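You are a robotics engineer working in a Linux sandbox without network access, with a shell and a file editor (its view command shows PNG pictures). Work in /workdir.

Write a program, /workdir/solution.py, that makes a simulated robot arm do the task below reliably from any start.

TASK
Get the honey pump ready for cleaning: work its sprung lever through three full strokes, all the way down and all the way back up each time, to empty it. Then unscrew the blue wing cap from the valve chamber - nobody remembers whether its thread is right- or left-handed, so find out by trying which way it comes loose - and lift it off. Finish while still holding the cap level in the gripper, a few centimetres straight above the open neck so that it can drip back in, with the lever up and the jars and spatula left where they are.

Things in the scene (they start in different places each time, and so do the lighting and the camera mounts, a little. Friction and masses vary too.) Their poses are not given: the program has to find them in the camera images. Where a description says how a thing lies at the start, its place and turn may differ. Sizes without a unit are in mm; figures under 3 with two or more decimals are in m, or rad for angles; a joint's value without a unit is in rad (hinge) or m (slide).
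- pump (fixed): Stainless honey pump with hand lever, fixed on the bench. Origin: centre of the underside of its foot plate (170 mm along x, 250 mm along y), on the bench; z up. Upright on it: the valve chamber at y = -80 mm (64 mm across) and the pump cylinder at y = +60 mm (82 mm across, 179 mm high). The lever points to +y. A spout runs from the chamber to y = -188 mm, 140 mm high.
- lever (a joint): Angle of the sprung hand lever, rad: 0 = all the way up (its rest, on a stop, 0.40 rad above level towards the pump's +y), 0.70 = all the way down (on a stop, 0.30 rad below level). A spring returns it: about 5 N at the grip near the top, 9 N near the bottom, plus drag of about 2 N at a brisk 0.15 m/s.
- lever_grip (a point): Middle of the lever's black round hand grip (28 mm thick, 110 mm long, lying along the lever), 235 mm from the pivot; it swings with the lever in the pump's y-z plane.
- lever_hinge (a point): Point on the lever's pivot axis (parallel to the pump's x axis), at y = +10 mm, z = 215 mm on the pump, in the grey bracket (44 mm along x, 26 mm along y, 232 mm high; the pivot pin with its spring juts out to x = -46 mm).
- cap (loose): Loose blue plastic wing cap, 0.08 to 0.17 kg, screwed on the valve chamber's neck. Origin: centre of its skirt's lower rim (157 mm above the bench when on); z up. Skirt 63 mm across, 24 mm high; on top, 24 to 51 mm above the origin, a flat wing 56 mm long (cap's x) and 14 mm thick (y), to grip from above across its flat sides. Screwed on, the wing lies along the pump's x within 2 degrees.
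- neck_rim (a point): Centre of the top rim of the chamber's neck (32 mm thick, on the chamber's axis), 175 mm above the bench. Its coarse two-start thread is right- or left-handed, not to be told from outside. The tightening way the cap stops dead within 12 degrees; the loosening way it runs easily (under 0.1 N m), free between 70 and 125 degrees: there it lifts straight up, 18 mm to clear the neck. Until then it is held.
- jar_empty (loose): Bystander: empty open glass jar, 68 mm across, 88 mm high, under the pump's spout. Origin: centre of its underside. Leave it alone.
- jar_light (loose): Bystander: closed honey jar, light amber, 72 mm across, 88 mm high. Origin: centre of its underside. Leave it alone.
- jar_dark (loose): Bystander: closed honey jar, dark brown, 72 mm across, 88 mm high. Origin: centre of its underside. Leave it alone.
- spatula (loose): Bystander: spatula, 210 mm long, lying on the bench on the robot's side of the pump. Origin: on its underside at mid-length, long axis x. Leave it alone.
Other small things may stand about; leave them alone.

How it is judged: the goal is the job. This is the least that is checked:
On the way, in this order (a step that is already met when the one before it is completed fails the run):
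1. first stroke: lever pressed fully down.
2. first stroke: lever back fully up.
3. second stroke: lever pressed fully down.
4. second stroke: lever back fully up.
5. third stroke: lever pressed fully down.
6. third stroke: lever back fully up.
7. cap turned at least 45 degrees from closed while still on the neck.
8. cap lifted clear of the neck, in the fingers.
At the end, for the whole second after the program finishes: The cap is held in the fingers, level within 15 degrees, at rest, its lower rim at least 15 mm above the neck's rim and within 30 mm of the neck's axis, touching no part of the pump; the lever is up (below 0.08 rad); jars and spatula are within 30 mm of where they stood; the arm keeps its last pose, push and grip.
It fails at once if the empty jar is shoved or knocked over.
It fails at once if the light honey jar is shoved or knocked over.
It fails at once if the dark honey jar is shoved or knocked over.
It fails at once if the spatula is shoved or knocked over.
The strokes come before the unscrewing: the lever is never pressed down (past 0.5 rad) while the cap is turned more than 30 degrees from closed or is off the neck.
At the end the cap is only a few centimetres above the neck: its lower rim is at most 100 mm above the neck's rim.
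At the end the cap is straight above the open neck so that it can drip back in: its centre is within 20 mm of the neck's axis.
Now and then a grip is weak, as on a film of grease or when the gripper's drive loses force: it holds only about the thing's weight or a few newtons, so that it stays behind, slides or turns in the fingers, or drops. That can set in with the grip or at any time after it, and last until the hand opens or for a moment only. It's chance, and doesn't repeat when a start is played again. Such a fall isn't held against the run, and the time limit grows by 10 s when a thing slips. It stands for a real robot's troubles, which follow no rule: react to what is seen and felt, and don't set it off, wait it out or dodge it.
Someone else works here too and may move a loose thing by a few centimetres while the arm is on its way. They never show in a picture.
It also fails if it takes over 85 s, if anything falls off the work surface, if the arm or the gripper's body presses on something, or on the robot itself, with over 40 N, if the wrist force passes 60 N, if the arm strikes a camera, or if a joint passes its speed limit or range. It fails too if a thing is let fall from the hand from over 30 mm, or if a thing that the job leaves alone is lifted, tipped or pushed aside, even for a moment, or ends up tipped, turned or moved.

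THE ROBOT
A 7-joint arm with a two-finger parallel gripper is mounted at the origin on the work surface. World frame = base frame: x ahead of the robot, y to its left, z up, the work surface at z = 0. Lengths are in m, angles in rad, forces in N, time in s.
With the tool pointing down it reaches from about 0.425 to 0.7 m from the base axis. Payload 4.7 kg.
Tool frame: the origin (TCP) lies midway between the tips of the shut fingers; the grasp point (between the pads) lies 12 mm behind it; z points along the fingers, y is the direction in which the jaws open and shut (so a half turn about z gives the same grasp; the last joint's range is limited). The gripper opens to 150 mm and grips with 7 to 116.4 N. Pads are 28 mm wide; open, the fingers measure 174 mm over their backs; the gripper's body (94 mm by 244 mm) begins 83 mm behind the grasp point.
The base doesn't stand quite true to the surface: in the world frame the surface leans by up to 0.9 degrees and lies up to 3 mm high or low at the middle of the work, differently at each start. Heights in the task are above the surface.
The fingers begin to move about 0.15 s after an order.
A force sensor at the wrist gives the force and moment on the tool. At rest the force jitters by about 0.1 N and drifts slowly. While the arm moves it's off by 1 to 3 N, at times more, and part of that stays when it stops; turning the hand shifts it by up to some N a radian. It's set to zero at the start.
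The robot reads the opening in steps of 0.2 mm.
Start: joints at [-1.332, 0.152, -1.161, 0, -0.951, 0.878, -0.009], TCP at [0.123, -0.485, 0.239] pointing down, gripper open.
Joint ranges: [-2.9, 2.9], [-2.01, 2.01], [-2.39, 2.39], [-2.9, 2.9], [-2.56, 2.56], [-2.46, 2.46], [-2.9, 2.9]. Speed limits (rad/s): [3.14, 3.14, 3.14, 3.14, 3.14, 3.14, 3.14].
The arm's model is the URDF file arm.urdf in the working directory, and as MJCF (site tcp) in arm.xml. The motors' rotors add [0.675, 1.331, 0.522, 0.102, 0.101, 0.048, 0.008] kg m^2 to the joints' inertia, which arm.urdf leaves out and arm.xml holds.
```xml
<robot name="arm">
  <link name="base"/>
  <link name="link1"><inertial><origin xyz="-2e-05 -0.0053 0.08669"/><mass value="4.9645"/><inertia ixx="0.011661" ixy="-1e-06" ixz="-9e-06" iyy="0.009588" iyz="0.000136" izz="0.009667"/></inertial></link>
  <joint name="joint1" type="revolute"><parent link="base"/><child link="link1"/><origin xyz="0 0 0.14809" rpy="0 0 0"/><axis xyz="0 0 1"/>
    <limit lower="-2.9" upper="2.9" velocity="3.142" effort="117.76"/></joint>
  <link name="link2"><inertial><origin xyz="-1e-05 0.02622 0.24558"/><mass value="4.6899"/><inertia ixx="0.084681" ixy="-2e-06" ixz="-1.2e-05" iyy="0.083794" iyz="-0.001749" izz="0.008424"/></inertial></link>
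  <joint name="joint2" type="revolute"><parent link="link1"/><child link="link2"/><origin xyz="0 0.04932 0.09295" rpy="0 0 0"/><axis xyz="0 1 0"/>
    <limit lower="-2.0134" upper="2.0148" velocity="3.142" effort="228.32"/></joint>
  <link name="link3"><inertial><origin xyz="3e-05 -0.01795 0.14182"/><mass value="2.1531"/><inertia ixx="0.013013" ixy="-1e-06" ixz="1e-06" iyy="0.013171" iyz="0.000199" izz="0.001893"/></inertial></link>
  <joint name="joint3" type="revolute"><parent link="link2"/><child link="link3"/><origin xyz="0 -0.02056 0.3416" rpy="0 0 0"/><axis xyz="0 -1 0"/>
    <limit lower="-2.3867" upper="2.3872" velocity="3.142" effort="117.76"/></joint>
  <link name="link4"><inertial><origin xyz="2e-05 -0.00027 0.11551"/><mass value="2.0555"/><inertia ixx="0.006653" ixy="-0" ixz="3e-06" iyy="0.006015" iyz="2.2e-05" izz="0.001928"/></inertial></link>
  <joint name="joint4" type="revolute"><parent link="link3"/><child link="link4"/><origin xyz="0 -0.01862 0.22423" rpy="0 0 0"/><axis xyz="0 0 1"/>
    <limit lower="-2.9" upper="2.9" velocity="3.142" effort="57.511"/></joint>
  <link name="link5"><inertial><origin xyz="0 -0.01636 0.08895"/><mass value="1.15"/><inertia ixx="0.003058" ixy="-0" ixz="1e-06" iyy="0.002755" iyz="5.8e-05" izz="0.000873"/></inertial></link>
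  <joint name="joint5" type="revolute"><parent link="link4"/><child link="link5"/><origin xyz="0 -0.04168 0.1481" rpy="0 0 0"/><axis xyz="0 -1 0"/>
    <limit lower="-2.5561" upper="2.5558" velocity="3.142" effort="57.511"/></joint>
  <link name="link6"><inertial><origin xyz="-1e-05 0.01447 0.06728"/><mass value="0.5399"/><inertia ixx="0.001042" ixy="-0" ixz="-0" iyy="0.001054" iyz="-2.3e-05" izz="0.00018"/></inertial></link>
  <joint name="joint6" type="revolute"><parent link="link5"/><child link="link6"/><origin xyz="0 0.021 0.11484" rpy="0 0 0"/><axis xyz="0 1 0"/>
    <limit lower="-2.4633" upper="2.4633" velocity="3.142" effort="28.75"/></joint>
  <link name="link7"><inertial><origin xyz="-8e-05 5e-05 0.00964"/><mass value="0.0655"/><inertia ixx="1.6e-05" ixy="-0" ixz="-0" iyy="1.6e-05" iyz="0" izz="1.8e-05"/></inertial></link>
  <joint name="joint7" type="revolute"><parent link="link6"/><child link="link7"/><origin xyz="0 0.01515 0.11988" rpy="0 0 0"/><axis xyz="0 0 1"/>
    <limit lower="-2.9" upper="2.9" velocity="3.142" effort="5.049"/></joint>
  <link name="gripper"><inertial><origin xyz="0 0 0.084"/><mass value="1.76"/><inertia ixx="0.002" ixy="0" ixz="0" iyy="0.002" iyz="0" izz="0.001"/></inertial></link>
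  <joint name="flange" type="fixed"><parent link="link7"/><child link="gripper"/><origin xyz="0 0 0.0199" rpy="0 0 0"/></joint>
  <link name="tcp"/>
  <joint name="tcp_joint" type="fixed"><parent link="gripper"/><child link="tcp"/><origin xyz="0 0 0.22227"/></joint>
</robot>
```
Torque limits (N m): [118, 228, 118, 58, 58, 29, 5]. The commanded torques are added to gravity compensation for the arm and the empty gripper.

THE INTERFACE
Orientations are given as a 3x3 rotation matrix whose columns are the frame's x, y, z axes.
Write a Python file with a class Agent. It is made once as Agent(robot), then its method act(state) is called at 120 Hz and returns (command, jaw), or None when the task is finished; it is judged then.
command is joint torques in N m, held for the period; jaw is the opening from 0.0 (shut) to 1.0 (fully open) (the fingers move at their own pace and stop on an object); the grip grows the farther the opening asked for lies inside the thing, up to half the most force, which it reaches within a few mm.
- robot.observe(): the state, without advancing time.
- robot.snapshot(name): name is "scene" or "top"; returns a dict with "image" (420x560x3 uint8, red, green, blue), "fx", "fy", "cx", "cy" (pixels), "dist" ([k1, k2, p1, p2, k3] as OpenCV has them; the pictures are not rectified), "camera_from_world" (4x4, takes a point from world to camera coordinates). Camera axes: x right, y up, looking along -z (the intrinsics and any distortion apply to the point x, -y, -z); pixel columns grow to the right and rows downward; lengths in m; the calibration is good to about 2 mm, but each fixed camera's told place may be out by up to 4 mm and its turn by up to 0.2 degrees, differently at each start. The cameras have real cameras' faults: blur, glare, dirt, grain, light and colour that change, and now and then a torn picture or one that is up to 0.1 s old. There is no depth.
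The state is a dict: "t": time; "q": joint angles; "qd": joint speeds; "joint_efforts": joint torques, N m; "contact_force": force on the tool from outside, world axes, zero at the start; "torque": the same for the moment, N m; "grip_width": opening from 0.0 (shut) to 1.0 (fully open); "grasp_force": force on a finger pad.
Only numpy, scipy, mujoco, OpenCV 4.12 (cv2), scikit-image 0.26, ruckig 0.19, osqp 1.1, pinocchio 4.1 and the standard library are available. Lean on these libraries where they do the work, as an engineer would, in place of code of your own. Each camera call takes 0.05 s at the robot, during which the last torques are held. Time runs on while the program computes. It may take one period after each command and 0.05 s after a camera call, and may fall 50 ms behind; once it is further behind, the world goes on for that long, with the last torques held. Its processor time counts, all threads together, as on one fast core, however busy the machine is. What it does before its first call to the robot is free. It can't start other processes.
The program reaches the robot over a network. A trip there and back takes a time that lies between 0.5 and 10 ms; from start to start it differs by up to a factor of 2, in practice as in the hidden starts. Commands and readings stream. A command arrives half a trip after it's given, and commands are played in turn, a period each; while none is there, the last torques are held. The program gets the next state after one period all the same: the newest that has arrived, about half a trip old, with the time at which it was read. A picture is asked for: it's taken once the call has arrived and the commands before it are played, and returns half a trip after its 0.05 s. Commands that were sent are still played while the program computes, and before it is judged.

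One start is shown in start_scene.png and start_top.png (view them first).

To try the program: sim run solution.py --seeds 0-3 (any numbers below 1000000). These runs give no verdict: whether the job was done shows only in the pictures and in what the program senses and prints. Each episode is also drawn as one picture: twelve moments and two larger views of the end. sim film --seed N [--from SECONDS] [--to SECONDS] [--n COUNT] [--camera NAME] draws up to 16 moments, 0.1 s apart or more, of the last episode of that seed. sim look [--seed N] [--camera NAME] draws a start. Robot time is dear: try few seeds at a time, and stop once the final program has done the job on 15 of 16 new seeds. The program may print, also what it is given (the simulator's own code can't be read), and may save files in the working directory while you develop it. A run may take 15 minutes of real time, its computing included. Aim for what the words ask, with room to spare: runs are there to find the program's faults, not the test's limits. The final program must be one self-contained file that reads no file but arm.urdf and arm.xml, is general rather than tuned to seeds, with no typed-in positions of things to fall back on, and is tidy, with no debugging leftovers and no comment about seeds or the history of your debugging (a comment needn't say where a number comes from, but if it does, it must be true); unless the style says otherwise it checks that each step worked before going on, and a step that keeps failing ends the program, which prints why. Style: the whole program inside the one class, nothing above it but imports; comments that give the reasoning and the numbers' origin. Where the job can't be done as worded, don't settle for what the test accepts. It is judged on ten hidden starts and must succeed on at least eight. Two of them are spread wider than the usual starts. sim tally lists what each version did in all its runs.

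```bash
cd /workdir; ls -la; cat arm.xml; sim --help; nproc
```

View /workdir/start_scene.png

View /workdir/start_top.png

```text
total 780
drwxr-xr-x  3 agent agent   4096 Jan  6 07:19 .
drwxr-xr-x 23 root  root    4096 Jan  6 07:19 ..
-rw-r--r--  1 agent agent   3478 Jan  1  1970 arm.urdf
-rw-r--r--  1 agent agent   2418 Jan  1  1970 arm.xml
drwxr-xr-x  2 agent agent   4096 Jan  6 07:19 pics
-rw-r--r--  1 agent agent 522057 Jan  1  1970 start_scene.png
-rw-r--r--  1 agent agent 252277 Jan  1  1970 start_top.png
<mujoco model="arm">
  <compiler angle="radian" eulerseq="XYZ"/>
  <worldbody>
    <body name="link1" pos="0 0 0.14809" euler="0 0 0">
      <joint name="joint1" axis="0 0 1" range="-2.9 2.9" armature="0.675"/>
      <inertial pos="-2e-05 -0.0053 0.08669" mass="4.9645" fullinertia="0.011661 0.009588 0.009667 -1e-06 -9e-06 0.000136"/>
      <body name="link2" pos="0 0.04932 0.09295" euler="0 0 0">
        <joint name="joint2" axis="0 1 0" range="-2.0134 2.0148" armature="1.33"/>
        <inertial pos="-1e-05 0.02622 0.24558" mass="4.6899" fullinertia="0.084681 0.083794 0.008424 -2e-06 -1.2e-05 -0.001749"/>
        <body name="link3" pos="0 -0.02056 0.3416" euler="0 0 0">
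          <joint name="joint3" axis="0 -1 0" range="-2.3867 2.3872" armature="0.522"/>
          <inertial pos="3e-05 -0.01795 0.14182" mass="2.1531" fullinertia="0.013013 0.013171 0.001893 -1e-06 1e-06 0.000199"/>
          <body name="link4" pos="0 -0.01862 0.22423" euler="0 0 0">
            <joint name="joint4" axis="0 0 1" range="-2.9 2.9" armature="0.102"/>
            <inertial pos="2e-05 -0.00027 0.11551" mass="2.0555" fullinertia="0.006653 0.006015 0.001928 -0 3e-06 2.2e-05"/>
            <body name="link5" pos="0 -0.04168 0.1481" euler="0 0 0">
              <joint name="joint5" axis="0 -1 0" range="-2.5561 2.5558" armature="0.101"/>
              <inertial pos="0 -0.01636 0.08895" mass="1.15" fullinertia="0.003058 0.002755 0.000873 -0 1e-06 5.8e-05"/>
              <body name="link6" pos="0 0.021 0.11484" euler="0 0 0">
                <joint name="joint6" axis="0 1 0" range="-2.4633 2.4633" armature="0.0482"/>
                <inertial pos="-1e-05 0.01447 0.06728" mass="0.5399" fullinertia="0.001042 0.001054 0.00018 -0 -0 -2.3e-05"/>
                <body name="link7" pos="0 0.01515 0.11988" euler="0 0 0">
                  <joint name="joint7" axis="0 0 1" range="-2.9 2.9" armature="0.00786"/>
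                  <inertial pos="-8e-05 5e-05 0.00964" mass="0.0655" fullinertia="1.6e-05 1.6e-05 1.8e-05 -0 -0 0"/>
                  <body name="gripper" pos="0 0 0.0199" euler="0 0 0">
                    <inertial pos="0 0 0.084" mass="1.76" diaginertia="0.002 0.002 0.001"/>
                    <site name="tcp" pos="0 0 0.22227"/>
                  </body>
                </body>
              </body>
            </body>
          </body>
        </body>
      </body>
    </body>
  </worldbody>
</mujoco>usage: sim [-h] {run,look,film,tally} ...

positional arguments:
  {run,look,film,tally}

options:
  -h, --help            show this help message and exit
4
```

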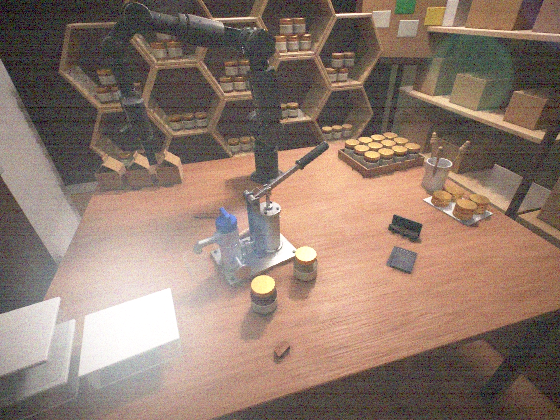

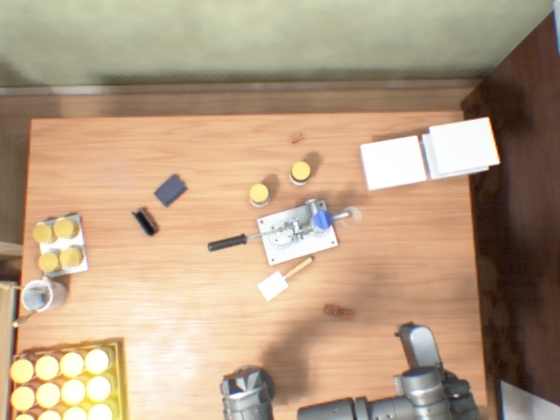

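```bash
cd /workdir; sim run --help; sim look --help; sim film --help; sim tally --help; ls pics; python -c "
import cv2
for n in ['scene','top']:
    i=cv2.imread(f'start_{n}.png'); print(i.shape)
a=cv2.imread('start_scene.png')[120:330,170:350]; b=cv2.imread('start_top.png')[140:320,190:380]
cv2.imwrite('/tmp/a.png',cv2.resize(a,None,fx=5,fy=5,interpolation=cv2.INTER_CUBIC))
cv2.imwrite('/tmp/b.png',cv2.resize(b,None,fx=5,fy=5,interpolation=cv2.INTER_CUBIC))
"; python -c "import matplotlib; print(matplotlib.__version__)"; pip list 2>/dev/null
```

View /tmp/a.png

View /tmp/b.png

```text
usage: sim run [-h] [--seeds SEEDS] [--film] program

positional arguments:
  program

options:
  -h, --help     show this help message and exit
  --seeds SEEDS
  --film
usage: sim look [-h] [--seed SEED] [--camera CAMERA]

options:
  -h, --help       show this help message and exit
  --seed SEED
  --camera CAMERA
usage: sim film [-h] [--seed SEED] [--from START] [--to STOP] [--n N]
                [--camera CAMERA]

options:
  -h, --help       show this help message and exit
  --seed SEED
  --from START
  --to STOP
  --n N
  --camera CAMERA
usage: sim tally [-h] [program]

positional arguments:
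  program

options:
  -h, --help  show this help message and exit
(420, 560, 3)
(420, 560, 3)
Traceback (most recent call last):
  File "<string>", line 1, in <module>
    import matplotlib; print(matplotlib.__version__)
    ^^^^^^^^^^^^^^^^^
ModuleNotFoundError: No module named 'matplotlib'
```

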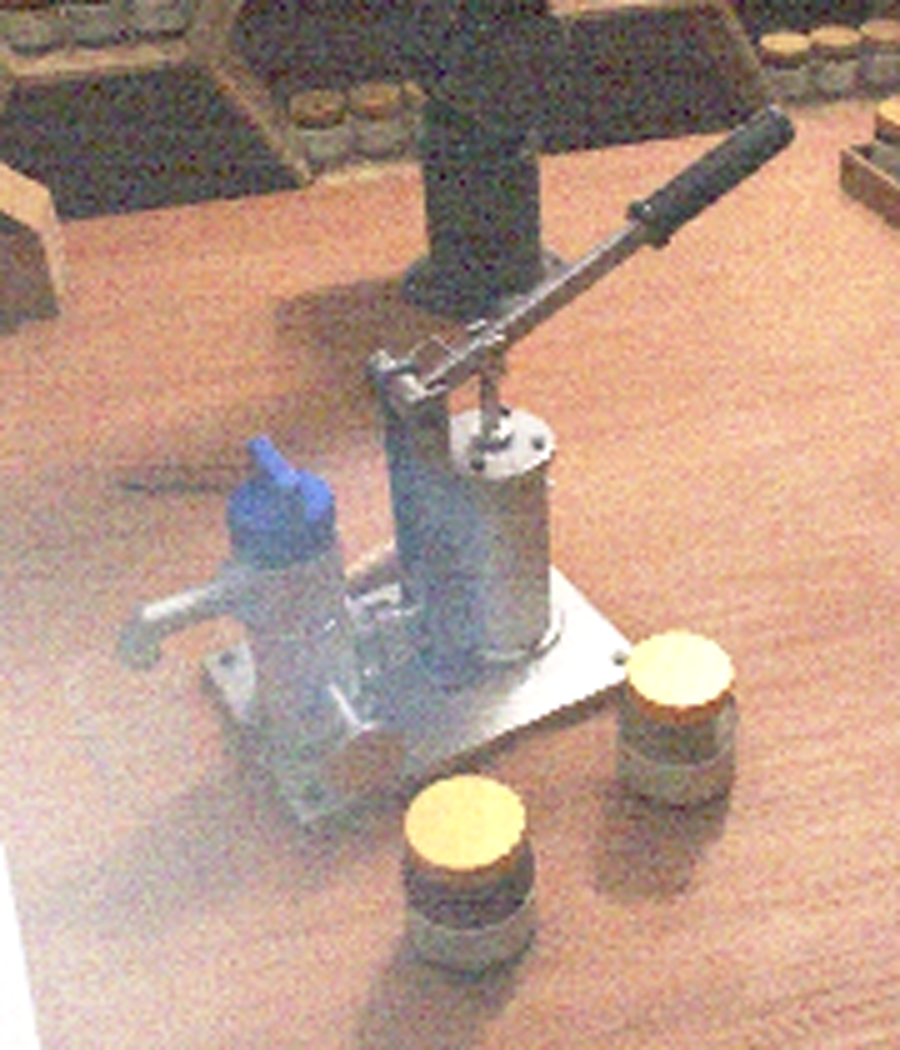

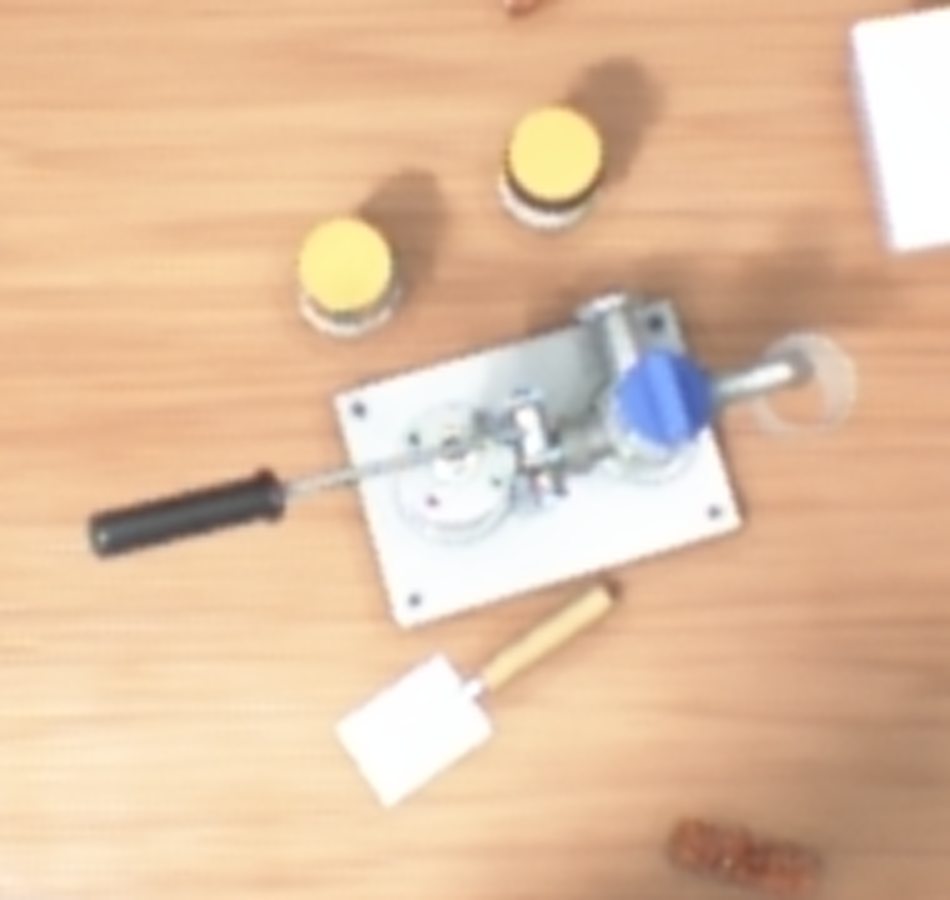

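```bash
cd /workdir; mkdir -p dev/data; cat > dev/capture.py <<'E'
import numpy as np, pickle, os, time
class Agent:
    def __init__(s, robot):
        s.r=robot; s.d={'scene':[], 'top':[], 'st':[]}; s.k=0
    def act(s, st):
        s.d['st'].append(st); s.k+=1
        if s.k<=10:
            n='scene' if s.k%2 else 'top'
            s.d[n].append(s.r.snapshot(n))
        if s.k>14:
            k=len(os.listdir('/workdir/dev/data'))
            pickle.dump(s.d,open(f'/workdir/dev/data/{time.time():.3f}.pkl','wb'))
            print(k, [round(x['t'],3) for x in s.d['st']], st)
            return None
        return -5*np.array(st['qd'])*np.array([1,1,1,.2,.2,.1,.02]),1.0
E
time sim run dev/capture.py --seeds 0-1; ls -la dev/data pics
```

```text
seed 0: ran (1.92 s)
  peaks (forces smoothed over 0.04 s; joint_speed as a share of its limit): {'wrist_N': 3.27, 'joint_speed': 0.03}
  printed:
    0 [0.0, 0.058, 0.117, 0.175, 0.233, 0.292, 0.35, 0.408, 0.475, 0.533, 0.592, 0.6, 0.608, 0.617, 0.625] {'t': 0.625, 'q': array([-1.33122391,  0.15882983, -1.17130047,  0.00446524, -0.95617706,
            0.87354499, -0.00931815]), 'qd': array([-0.0003345 ,  0.0002946 , -0.0001335 ,  0.00069859,  0.00052954,
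            0.00013281, -0.00047596]), 'joint_efforts': array([-7.88985583e-02, -3.03351559e+01,  2.47729250e+01, -7.80732001e-01,
            2.76987558e+00,  2.77198928e-02, -1.64027935e-02]), 'contact_force': array([-0.27985784, -0.0826405 , -2.0461569 ]), 'torque': array([-0.01131702,  0.00403272,  0.00968193]), 'grasp_force': 0.0, 'grip_width': 1.0005334755934916}
seed 1: ran (1.92 s)
  peaks (forces smoothed over 0.04 s; joint_speed as a share of its limit): {'wrist_N': 3.78, 'joint_speed': 0.03}
  printed:
    1 [0.0, 0.058, 0.117, 0.175, 0.233, 0.292, 0.358, 0.417, 0.475, 0.533, 0.592, 0.6, 0.608, 0.617, 0.625] {'t': 0.625, 'q': array([-1.33781579,  0.15883795, -1.17123593,  0.00443846, -0.95611454,
            0.87349421, -0.00929504]), 'qd': array([-9.12584669e-04, -6.40707266e-04,  7.02197704e-05,  4.07989614e-04,
           -2.22253622e-04, -8.14213240e-04,  2.58828405e-04]), 'joint_efforts': array([ 3.46967134e-01, -3.05749188e+01,  2.48259390e+01, -6.60299041e-01,
            2.71131491e+00,  7.61082375e-02,  1.65734448e-02]), 'contact_force': array([-0.20835866, -0.05923685, -2.47233206]), 'torque': array([-0.02291698,  0.03929445,  0.00636228]), 'grasp_force': 0.0, 'grip_width': 1.0005334755934916}
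seed 0 drawn, picture: /workdir/pics/film_2_0.png
seed 1 drawn, picture: /workdir/pics/film_2_1.png
2 run
dev/data:
total 13816
drwxr-xr-x 2 agent agent    4096 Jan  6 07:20 .
drwxr-xr-x 3 agent agent    4096 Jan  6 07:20 ..
-rw-r--r-- 1 agent agent 7065894 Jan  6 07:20 1799220025.960.pkl
-rw-r--r-- 1 agent agent 7065894 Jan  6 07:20 1799220026.032.pkl

pics:
total 2620
drwxr-xr-x 2 agent agent    4096 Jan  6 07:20 .
drwxr-xr-x 4 agent agent    4096 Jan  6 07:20 ..
-rw-r--r-- 1 agent agent 1311623 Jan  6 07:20 film_2_0.png
-rw-r--r-- 1 agent agent 1358724 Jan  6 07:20 film_2_1.png

real	0m7.861s
user	0m0.025s
sys	0m0.000s
```

View /workdir/pics/film_2_1.png

```bash
cd /workdir; python -c "
import pickle,glob,numpy as np
np.set_printoptions(precision=4,suppress=True,linewidth=150)
for f in sorted(glob.glob('dev/data/*.pkl')):
    d=pickle.load(open(f,'rb'))
    for n in ['scene','top']:
        s=d[n][0]; print(n,{k:v for k,v in s.items() if k not in('image','camera_from_world')}); print(np.linalg.inv(s['camera_from_world']))
    for s in d['st']: print(round(s['t'],3),s['q'],s['contact_force'],s['torque'])
"; sim tally
```

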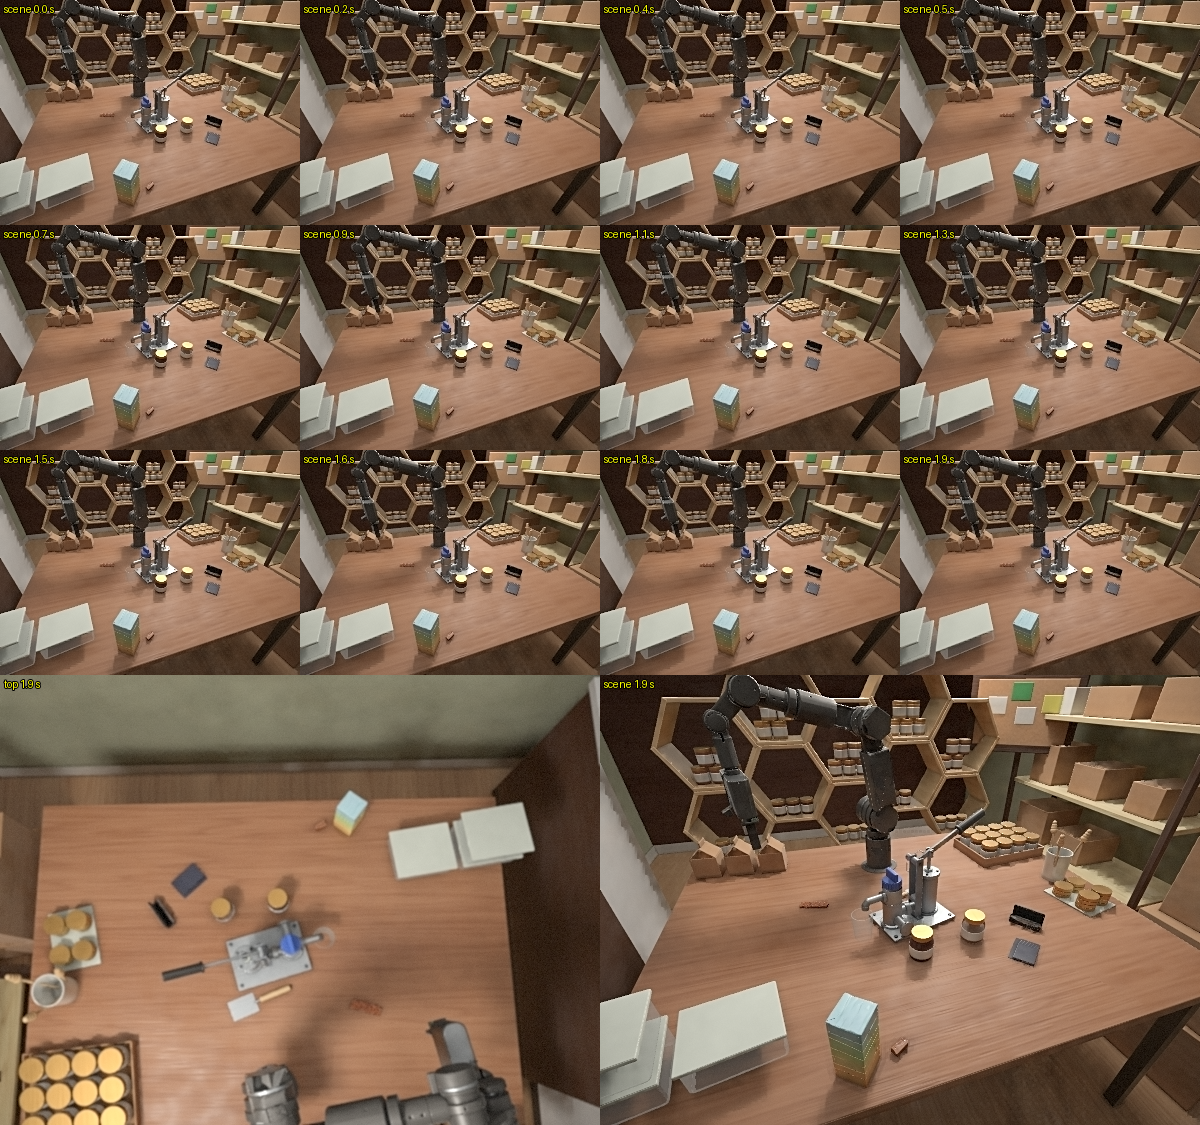

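```text
scene {'fx': 294.62222222222226, 'fy': 294.62222222222226, 'cx': 279.5, 'cy': 209.5, 'dist': array([ 0.003 , -0.0001,  0.    ,  0.    ,  0.    ])}
[[ 0.2639 -0.5595  0.7857  1.2556]
 [ 0.9645  0.1428 -0.2223 -0.2855]
 [ 0.0121  0.8165  0.5773  0.6865]
 [ 0.      0.      0.      1.    ]]
top {'fx': 470.0675, 'fy': 470.0675, 'cx': 279.5, 'cy': 209.5, 'dist': array([0., 0., 0., 0., 0.])}
[[-0.0059  0.9859 -0.1673  0.3343]
 [-1.     -0.007  -0.0062 -0.1155]
 [-0.0073  0.1673  0.9859  1.6534]
 [ 0.      0.      0.      1.    ]]
0.0 [-1.3317  0.1583 -1.1708  0.0044 -0.9561  0.8821 -0.0093] [0. 0. 0.] [-0.0038 -0.0025 -0.0058]
0.058 [-1.3317  0.1591 -1.1718  0.0045 -0.9563  0.8793 -0.0093] [ 0.3006  0.0707 -3.2281] [0.0054 0.0168 0.0064]
0.117 [-1.3316  0.157  -1.1692  0.0044 -0.9558  0.8788 -0.0093] [-0.0114 -0.1695  4.067 ] [-0.0245 -0.0048 -0.0132]
0.175 [-1.3315  0.1593 -1.172   0.0045 -0.9563  0.8765 -0.0093] [-0.0998  0.6047 -3.47  ] [ 0.0156  0.0162 -0.0081]
0.233 [-1.3316  0.1579 -1.1703  0.0044 -0.9561  0.8766 -0.0093] [-0.9801  0.4365  0.533 ] [0.0355 0.0533 0.0053]
0.292 [-1.3314  0.1579 -1.1703  0.0044 -0.956   0.8746 -0.0093] [ 0.0575 -0.4452  0.8715] [-0.0092  0.0071 -0.0053]
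0.35 [-1.3314  0.1591 -1.1717  0.0045 -0.9563  0.8737 -0.0093] [-0.3509  0.7426 -2.868 ] [0.0402 0.0366 0.0081]
0.408 [-1.3313  0.1574 -1.1697  0.0044 -0.9558  0.874  -0.0093] [-0.2988 -0.3197  3.0488] [-0.0152  0.0043 -0.011 ]
0.475 [-1.3312  0.1589 -1.1716  0.0045 -0.9563  0.8737 -0.0093] [-0.0007  0.3511 -3.0312] [ 0.0739  0.0206 -0.0021]
0.533 [-1.3313  0.1581 -1.1706  0.0044 -0.9561  0.8748 -0.0093] [-0.4467  0.6592 -0.5643] [0.0357 0.0311 0.0113]
0.592 [-1.3312  0.158  -1.1704  0.0044 -0.956   0.8738 -0.0093] [-0.4369  0.081   0.2733] [-0.0039 -0.0179 -0.0108]
0.6 [-1.3312  0.1582 -1.1706  0.0044 -0.9561  0.8736 -0.0093] [-0.209  -0.1753 -0.194 ] [-0.0169 -0.0056  0.0025]
0.608 [-1.3312  0.1584 -1.1709  0.0044 -0.9561  0.8735 -0.0093] [-0.1402 -0.2002 -0.931 ] [-0.0264 -0.0077 -0.0088]
0.617 [-1.3312  0.1587 -1.1711  0.0044 -0.9561  0.8735 -0.0093] [-0.1539 -0.2709 -1.6111] [-0.0292 -0.0159  0.0104]
0.625 [-1.3312  0.1588 -1.1713  0.0045 -0.9562  0.8735 -0.0093] [-0.2799 -0.0826 -2.0462] [-0.0113  0.004   0.0097]
scene {'fx': 294.62222222222226, 'fy': 294.62222222222226, 'cx': 279.5, 'cy': 209.5, 'dist': array([ 0.003 , -0.0001,  0.    ,  0.    ,  0.    ])}
[[ 0.301  -0.5126  0.8041  1.2657]
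 [ 0.9536  0.1607 -0.2546 -0.3034]
 [ 0.0013  0.8435  0.5372  0.6422]
 [ 0.      0.      0.      1.    ]]
top {'fx': 470.0675, 'fy': 470.0675, 'cx': 279.5, 'cy': 209.5, 'dist': array([0., 0., 0., 0., 0.])}
[[-0.0203  0.9868 -0.1605  0.3387]
 [-0.9998 -0.0203  0.0016 -0.0909]
 [-0.0017  0.1605  0.987   1.6771]
 [ 0.      0.      0.      1.    ]]
0.0 [-1.3374  0.1584 -1.1707  0.0045 -0.956   0.8821 -0.0093] [0. 0. 0.] [ 0.0057 -0.013   0.0039]
0.058 [-1.338   0.1591 -1.1717  0.0043 -0.9562  0.8808 -0.0093] [-0.9837 -0.2806 -4.1113] [-0.0249  0.1082 -0.0062]
0.117 [-1.3373  0.157  -1.1692  0.0044 -0.9558  0.8799 -0.0093] [0.0304 0.1945 3.6883] [-0.0271 -0.0042 -0.0067]
0.175 [-1.3376  0.1593 -1.1719  0.0045 -0.9563  0.876  -0.0093] [ 0.0934  0.7364 -3.9631] [0.0028 0.0148 0.0032]
0.233 [-1.3379  0.158  -1.1703  0.0044 -0.956   0.875  -0.0093] [-0.1141 -0.2519 -0.0542] [-0.0244  0.0625 -0.    ]
0.292 [-1.3374  0.1579 -1.1702  0.0044 -0.956   0.8738 -0.0093] [ 0.123  -0.0375  0.638 ] [-0.025  -0.0114 -0.011 ]
0.358 [-1.3379  0.1589 -1.1716  0.0044 -0.9563  0.874  -0.0093] [-0.9954  0.5125 -3.4972] [0.0409 0.1012 0.0106]
0.417 [-1.3376  0.1574 -1.1697  0.0045 -0.9558  0.8739 -0.0093] [0.285  0.3098 2.2853] [-0.0079 -0.0428 -0.013 ]
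0.475 [-1.3378  0.1589 -1.1715  0.0044 -0.9562  0.8736 -0.0093] [-0.1886  0.6757 -2.7296] [ 0.0184  0.0197 -0.0064]
0.533 [-1.3377  0.1581 -1.1705  0.0044 -0.956   0.8746 -0.0093] [-0.6188  0.6513 -0.1481] [0.0046 0.0244 0.0069]
0.592 [-1.3377  0.1579 -1.1703  0.0044 -0.956   0.8737 -0.0093] [-0.2452 -0.0882  0.1458] [-0.0183  0.0418  0.0038]
0.6 [-1.3378  0.1582 -1.1706  0.0044 -0.956   0.8735 -0.0093] [-0.2794 -0.1776 -0.6573] [-0.0518  0.044   0.0006]
0.608 [-1.3378  0.1584 -1.1709  0.0044 -0.956   0.8735 -0.0093] [-0.2154 -0.2874 -1.4364] [-0.0477  0.0444 -0.0145]
0.617 [-1.3378  0.1587 -1.1711  0.0044 -0.9561  0.8734 -0.0093] [-0.4006 -0.3846 -2.1508] [-0.069   0.0364 -0.01  ]
0.625 [-1.3378  0.1588 -1.1712  0.0044 -0.9561  0.8735 -0.0093] [-0.2084 -0.0592 -2.4723] [-0.0229  0.0393  0.0064]
version 1, dev/capture.py: 2 runs, on seeds 0-1; peak wrist force 4 N, highest fall 0 mm, largest shift of a thing to be left alone 0 mm
The program as it stands hasn't run.
```

```bash
cd /workdir; cat > dev/capture.py <<'E'
import numpy as np, pickle, os, time
class Agent:
    def __init__(s, robot):
        s.r=robot; s.d={'scene':[], 'top':[], 'st':[]}; s.k=0
    def act(s, st):
        s.d['st'].append(st); s.k+=1
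        if 60<s.k<=70:
            n='scene' if s.k%2 else 'top'
            s.d[n].append(s.r.snapshot(n))
        if s.k>71:
            f=f'/workdir/dev/data/{time.time():.3f}.pkl'
            pickle.dump(s.d,open(f,'wb'))
            print(f)
            return None
        return np.zeros(7),1.0
E
sim run dev/capture.py --seeds 2-15 > /tmp/cap.log; grep -E "^seed.*ran|pkl" /tmp/cap.log | paste - - | while read a b c d e f; do mv $f dev/data/s${b%:}.pkl; done; mv dev/data/1799220025.960.pkl dev/data/s0.pkl; mv dev/data/1799220026.032.pkl dev/data/s1.pkl; ls dev/data
python -c "
import pickle,glob,numpy as np
np.set_printoptions(precision=4,suppress=True,linewidth=190)
d=pickle.load(open('dev/data/s2.pkl','rb'))
for s in d['st'][:60]: print(round(s['t'],3),s['q'],s['qd'],s['joint_efforts'][1:3],s['contact_force'].round(2))
"
```

```text
s0.pkl
s1.pkl
s10.pkl
s11.pkl
s12.pkl
s13.pkl
s14.pkl
s15.pkl
s2.pkl
s3.pkl
s4.pkl
s5.pkl
s6.pkl
s7.pkl
s8.pkl
s9.pkl
0.0 [-1.3291  0.1583 -1.1708  0.0044 -0.9561  0.8821 -0.0093] [ 0.0007  0.0004  0.0007 -0.0009  0.0005  0.0003  0.0001] [-28.2448  22.8665] [0. 0. 0.]
0.008 [-1.3291  0.1588 -1.1714  0.0045 -0.9562  0.8814 -0.0093] [ 0.0001  0.0003 -0.0005  0.0005  0.0006  0.0005 -0.0007] [-30.2738  24.7896] [-0.16  0.25 -1.73]
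0.017 [-1.3291  0.1592 -1.1718  0.0045 -0.9563  0.8808 -0.0093] [ 0.0003  0.0002 -0.      0.0001  0.0006  0.      0.0004] [-30.2892  24.7901] [ 0.18  0.04 -2.91]
0.025 [-1.3291  0.1595 -1.1722  0.0046 -0.9564  0.8802 -0.0093] [ 0.0001 -0.0006  0.0002  0.0006 -0.0001 -0.0003  0.0003] [-30.3126  24.76  ] [ 0.26  0.   -4.48]
0.033 [-1.3291  0.1596 -1.1724  0.0045 -0.9564  0.8797 -0.0093] [-0.0002 -0.0003  0.0002 -0.0002 -0.0011  0.0006 -0.0006] [-30.2973  24.7577] [ 0.33  0.12 -4.83]
0.042 [-1.3291  0.1596 -1.1724  0.0045 -0.9564  0.8793 -0.0093] [-0.0004 -0.0004 -0.0005 -0.0004 -0.0002  0.0002 -0.    ] [-30.2983  24.7735] [ 0.14  0.27 -4.97]
0.05 [-1.3292  0.1594 -1.1722  0.0045 -0.9563  0.8791 -0.0093] [ 0.0001  0.0007  0.0004 -0.001  -0.0003 -0.0006 -0.0004] [-30.3803  24.7034] [-0.07  0.23 -4.46]
0.058 [-1.3292  0.1591 -1.1718  0.0045 -0.9563  0.879  -0.0093] [ 0.0001  0.0003 -0.0002 -0.0005  0.0002 -0.0013 -0.    ] [-30.3118  24.7266] [-0.27 -0.12 -3.36]
0.067 [-1.3292  0.1587 -1.1712  0.0045 -0.9562  0.879  -0.0093] [ 0.      0.0004  0.0008  0.0001 -0.0004 -0.0001 -0.0005] [-30.2945  24.7551] [-0.16  0.07 -1.79]
0.075 [-1.3292  0.1583 -1.1707  0.0044 -0.9561  0.879  -0.0093] [ 0.0001  0.0005  0.0007 -0.      0.0009  0.0006  0.0008] [-30.2411  24.7341] [-0.14 -0.04 -0.25]
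0.083 [-1.3292  0.1578 -1.1701  0.0044 -0.956   0.879  -0.0093] [-0.0002  0.0002  0.0006 -0.0005 -0.001   0.0008  0.0002] [-30.2307  24.737 ] [ 0.09 -0.1   0.85]
0.092 [-1.3292  0.1574 -1.1697  0.0043 -0.9559  0.879  -0.0093] [-0.      0.0007 -0.      0.0008  0.      0.0013  0.0003] [-30.251   24.7712] [-0.01  0.03  2.38]
0.1 [-1.3291  0.1572 -1.1694  0.0043 -0.9558  0.8789 -0.0093] [-0.0009 -0.0002  0.0002 -0.0003 -0.0013  0.0007 -0.0006] [-30.2831  24.745 ] [ 0.04 -0.07  3.32]
0.108 [-1.3291  0.157  -1.1692  0.0044 -0.9558  0.8788 -0.0093] [-0.0003  0.0007 -0.0003  0.0008  0.0005  0.0007  0.0002] [-30.2539  24.7661] [ 0.12 -0.25  4.02]
0.117 [-1.329   0.157  -1.1692  0.0044 -0.9558  0.8786 -0.0093] [-0.0005 -0.0006  0.0006  0.0009  0.0003 -0.001  -0.001 ] [-30.1867  24.7769] [-0.02 -0.29  4.22]
0.125 [-1.329   0.1572 -1.1694  0.0044 -0.9558  0.8784 -0.0093] [ 0.0004  0.0001 -0.001  -0.0001 -0.0001  0.0004  0.0002] [-30.2688  24.7599] [-0.09 -0.11  3.65]
0.133 [-1.3289  0.1575 -1.1698  0.0044 -0.9559  0.8781 -0.0093] [-0.0002 -0.0001 -0.0006 -0.001  -0.0002  0.0001  0.    ] [-30.2369  24.8065] [ 0.11 -0.15  2.64]
0.142 [-1.3289  0.1578 -1.1702  0.0044 -0.956   0.8777 -0.0093] [ 0.0007 -0.001   0.0002 -0.0003 -0.0003 -0.0006  0.0007] [-30.2511  24.7834] [-0.11  0.08  1.44]
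0.15 [-1.3289  0.1583 -1.1707  0.0045 -0.9561  0.8774 -0.0093] [-0.0009  0.0003 -0.0003 -0.0004  0.0007 -0.0007 -0.0004] [-30.2896  24.7451] [-0.04  0.14 -0.06]
0.158 [-1.3288  0.1587 -1.1713  0.0045 -0.9562  0.8771 -0.0093] [ 0.0008  0.0004  0.0004  0.     -0.0009 -0.      0.0002] [-30.3191  24.8332] [ 0.04  0.25 -1.37]
0.167 [-1.3288  0.159  -1.1717  0.0045 -0.9563  0.8769 -0.0093] [ 0.0005 -0.0004  0.0003  0.0001 -0.0007  0.0004 -0.0003] [-30.3     24.7104] [ 0.02  0.38 -2.58]
0.175 [-1.3287  0.1593 -1.172   0.0045 -0.9563  0.8768 -0.0093] [-0.0002 -0.0006  0.      0.0011  0.0011  0.      0.0013] [-30.3375  24.8138] [ 0.04  0.17 -3.23]
0.183 [-1.3287  0.1594 -1.1721  0.0045 -0.9563  0.8767 -0.0093] [ 0.0003 -0.0004  0.0012  0.0004  0.0004 -0.0014 -0.0004] [-30.3295  24.8073] [ 0.19  0.25 -3.88]
0.192 [-1.3287  0.1594 -1.1721  0.0045 -0.9564  0.8768 -0.0093] [-0.0006 -0.001  -0.0005  0.0001 -0.0003  0.0005  0.    ] [-30.3171  24.747 ] [ 0.46  0.31 -4.01]
0.2 [-1.3287  0.1593 -1.1719  0.0045 -0.9564  0.8768 -0.0093] [ 0.0006  0.0001  0.0004  0.0003  0.0003 -0.0005  0.0009] [-30.319   24.7481] [ 0.02  0.64 -3.56]
0.208 [-1.3287  0.159  -1.1717  0.0045 -0.9563  0.8769 -0.0093] [-0.0005 -0.0008 -0.      0.0005  0.0004 -0.0003  0.0001] [-30.2827  24.768 ] [-0.09  0.79 -2.76]
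0.217 [-1.3288  0.1586 -1.1713  0.0044 -0.9563  0.877  -0.0093] [ 0.0002  0.0004 -0.0001 -0.     -0.0009 -0.0003 -0.0003] [-30.3488  24.7748] [-0.11  0.99 -1.4 ]
0.225 [-1.3288  0.1583 -1.1708  0.0044 -0.9562  0.8771 -0.0093] [-0.0001  0.0007  0.0005  0.0003 -0.0005  0.0003 -0.0003] [-30.3138  24.7335] [-0.1   0.92 -0.03]
0.233 [-1.3288  0.1579 -1.1703  0.0044 -0.9561  0.8771 -0.0093] [-0.0014 -0.0005  0.0011  0.0005 -0.0003  0.0004  0.0003] [-30.2445  24.7504] [-0.14  0.48  1.15]
0.242 [-1.3288  0.1576 -1.1699  0.0044 -0.956   0.8771 -0.0093] [-0.0004  0.0001 -0.0001 -0.      0.0007 -0.0005 -0.    ] [-30.2246  24.7631] [0.12 0.02 2.45]
0.25 [-1.3288  0.1574 -1.1696  0.0043 -0.9558  0.877  -0.0093] [-0.0003  0.0005 -0.0006  0.0003  0.0001  0.0005 -0.0001] [-30.2411  24.7569] [ 0.21 -0.58  3.38]
0.258 [-1.3287  0.1573 -1.1694  0.0044 -0.9558  0.8767 -0.0093] [-0.0005  0.0008 -0.0002  0.0013  0.0004 -0.0005 -0.0002] [-30.2156  24.7479] [ 0.1  -0.47  3.47]
0.267 [-1.3287  0.1573 -1.1694  0.0044 -0.9558  0.8764 -0.0093] [-0.0019  0.0003  0.0007  0.0014 -0.0003 -0.0004  0.0004] [-30.257   24.7628] [ 0.18 -0.51  3.61]
0.275 [-1.3287  0.1574 -1.1696  0.0044 -0.9559  0.8761 -0.0093] [ 0.0004 -0.0008 -0.0001  0.0006 -0.0008  0.0001 -0.0004] [-30.2867  24.7752] [ 0.09 -0.48  3.13]
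0.283 [-1.3287  0.1576 -1.1699  0.0044 -0.9559  0.8757 -0.0093] [ 0.001  -0.0004 -0.0005 -0.0007  0.0005 -0.0007  0.0003] [-30.2631  24.7959] [ 0.03 -0.39  2.2 ]
0.292 [-1.3286  0.1579 -1.1703  0.0044 -0.956   0.8753 -0.0093] [ 0.0008  0.0001 -0.0004  0.0004  0.0008  0.0003  0.0005] [-30.3295  24.8283] [-0.06 -0.06  1.16]
0.3 [-1.3286  0.1582 -1.1707  0.0044 -0.9561  0.8749 -0.0093] [ 0.      0.0005  0.0002  0.0001 -0.     -0.0006 -0.0004] [-30.2507  24.7946] [-0.05 -0.16 -0.09]
0.308 [-1.3286  0.1586 -1.1711  0.0045 -0.9561  0.8746 -0.0093] [-0.0001  0.0006  0.0001  0.0006  0.0004  0.0001 -0.0007] [-30.2745  24.8153] [ 0.04 -0.08 -1.41]
0.317 [-1.3286  0.1589 -1.1715  0.0045 -0.9562  0.8744 -0.0093] [ 0.0007  0.0002 -0.0001 -0.0013  0.0008 -0.     -0.0003] [-30.3181  24.8124] [ 0.13  0.03 -2.45]
0.325 [-1.3286  0.1591 -1.1717  0.0045 -0.9563  0.8742 -0.0093] [-0.0004  0.0005 -0.0007 -0.0004 -0.      0.0004  0.0003] [-30.3004  24.8037] [ 0.23 -0.1  -3.01]
0.333 [-1.3286  0.1592 -1.1719  0.0045 -0.9563  0.8741 -0.0093] [ 0.0003 -0.0009 -0.0004  0.0002 -0.0003  0.0002 -0.    ] [-30.3148  24.8274] [ 0.26 -0.12 -3.64]
0.342 [-1.3286  0.1592 -1.1719  0.0045 -0.9563  0.8741 -0.0093] [ 0.0007  0.0002 -0.0007 -0.0003  0.0006  0.0007 -0.0008] [-30.3421  24.7663] [ 0.17 -0.08 -3.54]
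0.35 [-1.3286  0.1591 -1.1718  0.0045 -0.9563  0.8742 -0.0093] [ 0.0004 -0.0008 -0.0007  0.0001 -0.0003  0.0008  0.0004] [-30.2928  24.8007] [-0.    0.15 -3.14]
0.358 [-1.3286  0.1589 -1.1715  0.0045 -0.9563  0.8743 -0.0093] [ 0.0003  0.0003 -0.0006  0.0013  0.      0.0002  0.0001] [-30.3451  24.7905] [-0.22  0.27 -2.57]
0.367 [-1.3286  0.1586 -1.1712  0.0044 -0.9562  0.8744 -0.0093] [-0.0004  0.0004  0.0001 -0.0003 -0.      0.0001 -0.0003] [-30.2672  24.7803] [-0.41  0.29 -1.71]
0.375 [-1.3286  0.1583 -1.1708  0.0044 -0.9562  0.8744 -0.0093] [-0.0004 -0.0011 -0.0001  0.0002  0.0002 -0.0006  0.0001] [-30.3113  24.7952] [-0.38  0.42 -1.08]
0.383 [-1.3286  0.158  -1.1704  0.0044 -0.9561  0.8744 -0.0093] [-0.0006 -0.0007  0.0005 -0.0006  0.0005 -0.0007  0.0001] [-30.2917  24.7761] [-0.29  0.22  0.36]
0.392 [-1.3286  0.1577 -1.1701  0.0044 -0.956   0.8744 -0.0093] [-0.0005 -0.0005 -0.0008  0.0007 -0.0008 -0.0003  0.0002] [-30.2429  24.7611] [-0.15  0.22  1.41]
0.4 [-1.3286  0.1575 -1.1698  0.0044 -0.9559  0.8743 -0.0093] [ 0.0002  0.0002  0.0005 -0.0004 -0.0011 -0.0001  0.0004] [-30.2105  24.7827] [-0.2  -0.15  2.19]
0.408 [-1.3286  0.1575 -1.1697  0.0044 -0.9559  0.8742 -0.0093] [ 0.0006  0.0006 -0.0001 -0.0002 -0.     -0.0002 -0.0007] [-30.231   24.7634] [-0.17 -0.08  2.65]
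0.417 [-1.3286  0.1574 -1.1697  0.0044 -0.9559  0.8739 -0.0093] [-0.0007 -0.0008 -0.0002  0.0002  0.0011 -0.0004  0.0001] [-30.2448  24.7437] [ 0.16 -0.21  2.74]
0.425 [-1.3285  0.1575 -1.1698  0.0044 -0.9559  0.8737 -0.0093] [-0.0008  0.0006  0.0001  0.0003 -0.0001  0.0002 -0.    ] [-30.2911  24.8036] [-0.   -0.36  2.57]
0.433 [-1.3285  0.1577 -1.17    0.0044 -0.9559  0.8735 -0.0093] [-0.0008 -0.0003 -0.0002 -0.0002 -0.0011  0.0001 -0.0007] [-30.268   24.8089] [ 0.14 -0.89  1.22]
0.442 [-1.3285  0.1579 -1.1703  0.0044 -0.9559  0.8734 -0.0093] [-0.0004 -0.0013  0.0009  0.0002  0.0004  0.0003 -0.0004] [-30.2799  24.8396] [ 0.4  -1.35  0.68]
0.45 [-1.3284  0.1583 -1.1706  0.0044 -0.956   0.8735 -0.0093] [ 0.0003 -0.0011  0.0003  0.0002 -0.0001 -0.0002  0.0003] [-30.311   24.7814] [ 0.49 -0.84  0.14]
0.458 [-1.3284  0.1585 -1.1709  0.0045 -0.9561  0.8736 -0.0093] [ 0.0002 -0.0004 -0.0011  0.      0.0002  0.0002 -0.0001] [-30.2691  24.8096] [ 0.35 -0.26 -0.84]
0.467 [-1.3284  0.1588 -1.1713  0.0045 -0.9562  0.8736 -0.0093] [-0.0001 -0.0002  0.0001  0.0005 -0.0005 -0.0012 -0.0003] [-30.3346  24.7913] [ 0.65  0.29 -1.81]
0.475 [-1.3284  0.1589 -1.1716  0.0045 -0.9563  0.8737 -0.0093] [ 0.0002  0.0002 -0.0002 -0.0013 -0.0002 -0.0002  0.0006] [-30.309   24.7779] [ 0.39  0.72 -2.5 ]
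0.483 [-1.3284  0.159  -1.1718  0.0045 -0.9564  0.8737 -0.0093] [ 0.0002  0.0002 -0.0003  0.0004  0.0004 -0.0007 -0.0001] [-30.3251  24.7675] [ 0.18  0.72 -3.11]
0.492 [-1.3284  0.159  -1.1718  0.0045 -0.9564  0.874  -0.0093] [ 0.0003 -0.0002 -0.0001 -0.0003 -0.0007 -0.0013 -0.0003] [-30.3125  24.8549] [ 0.12  0.42 -3.12]
```

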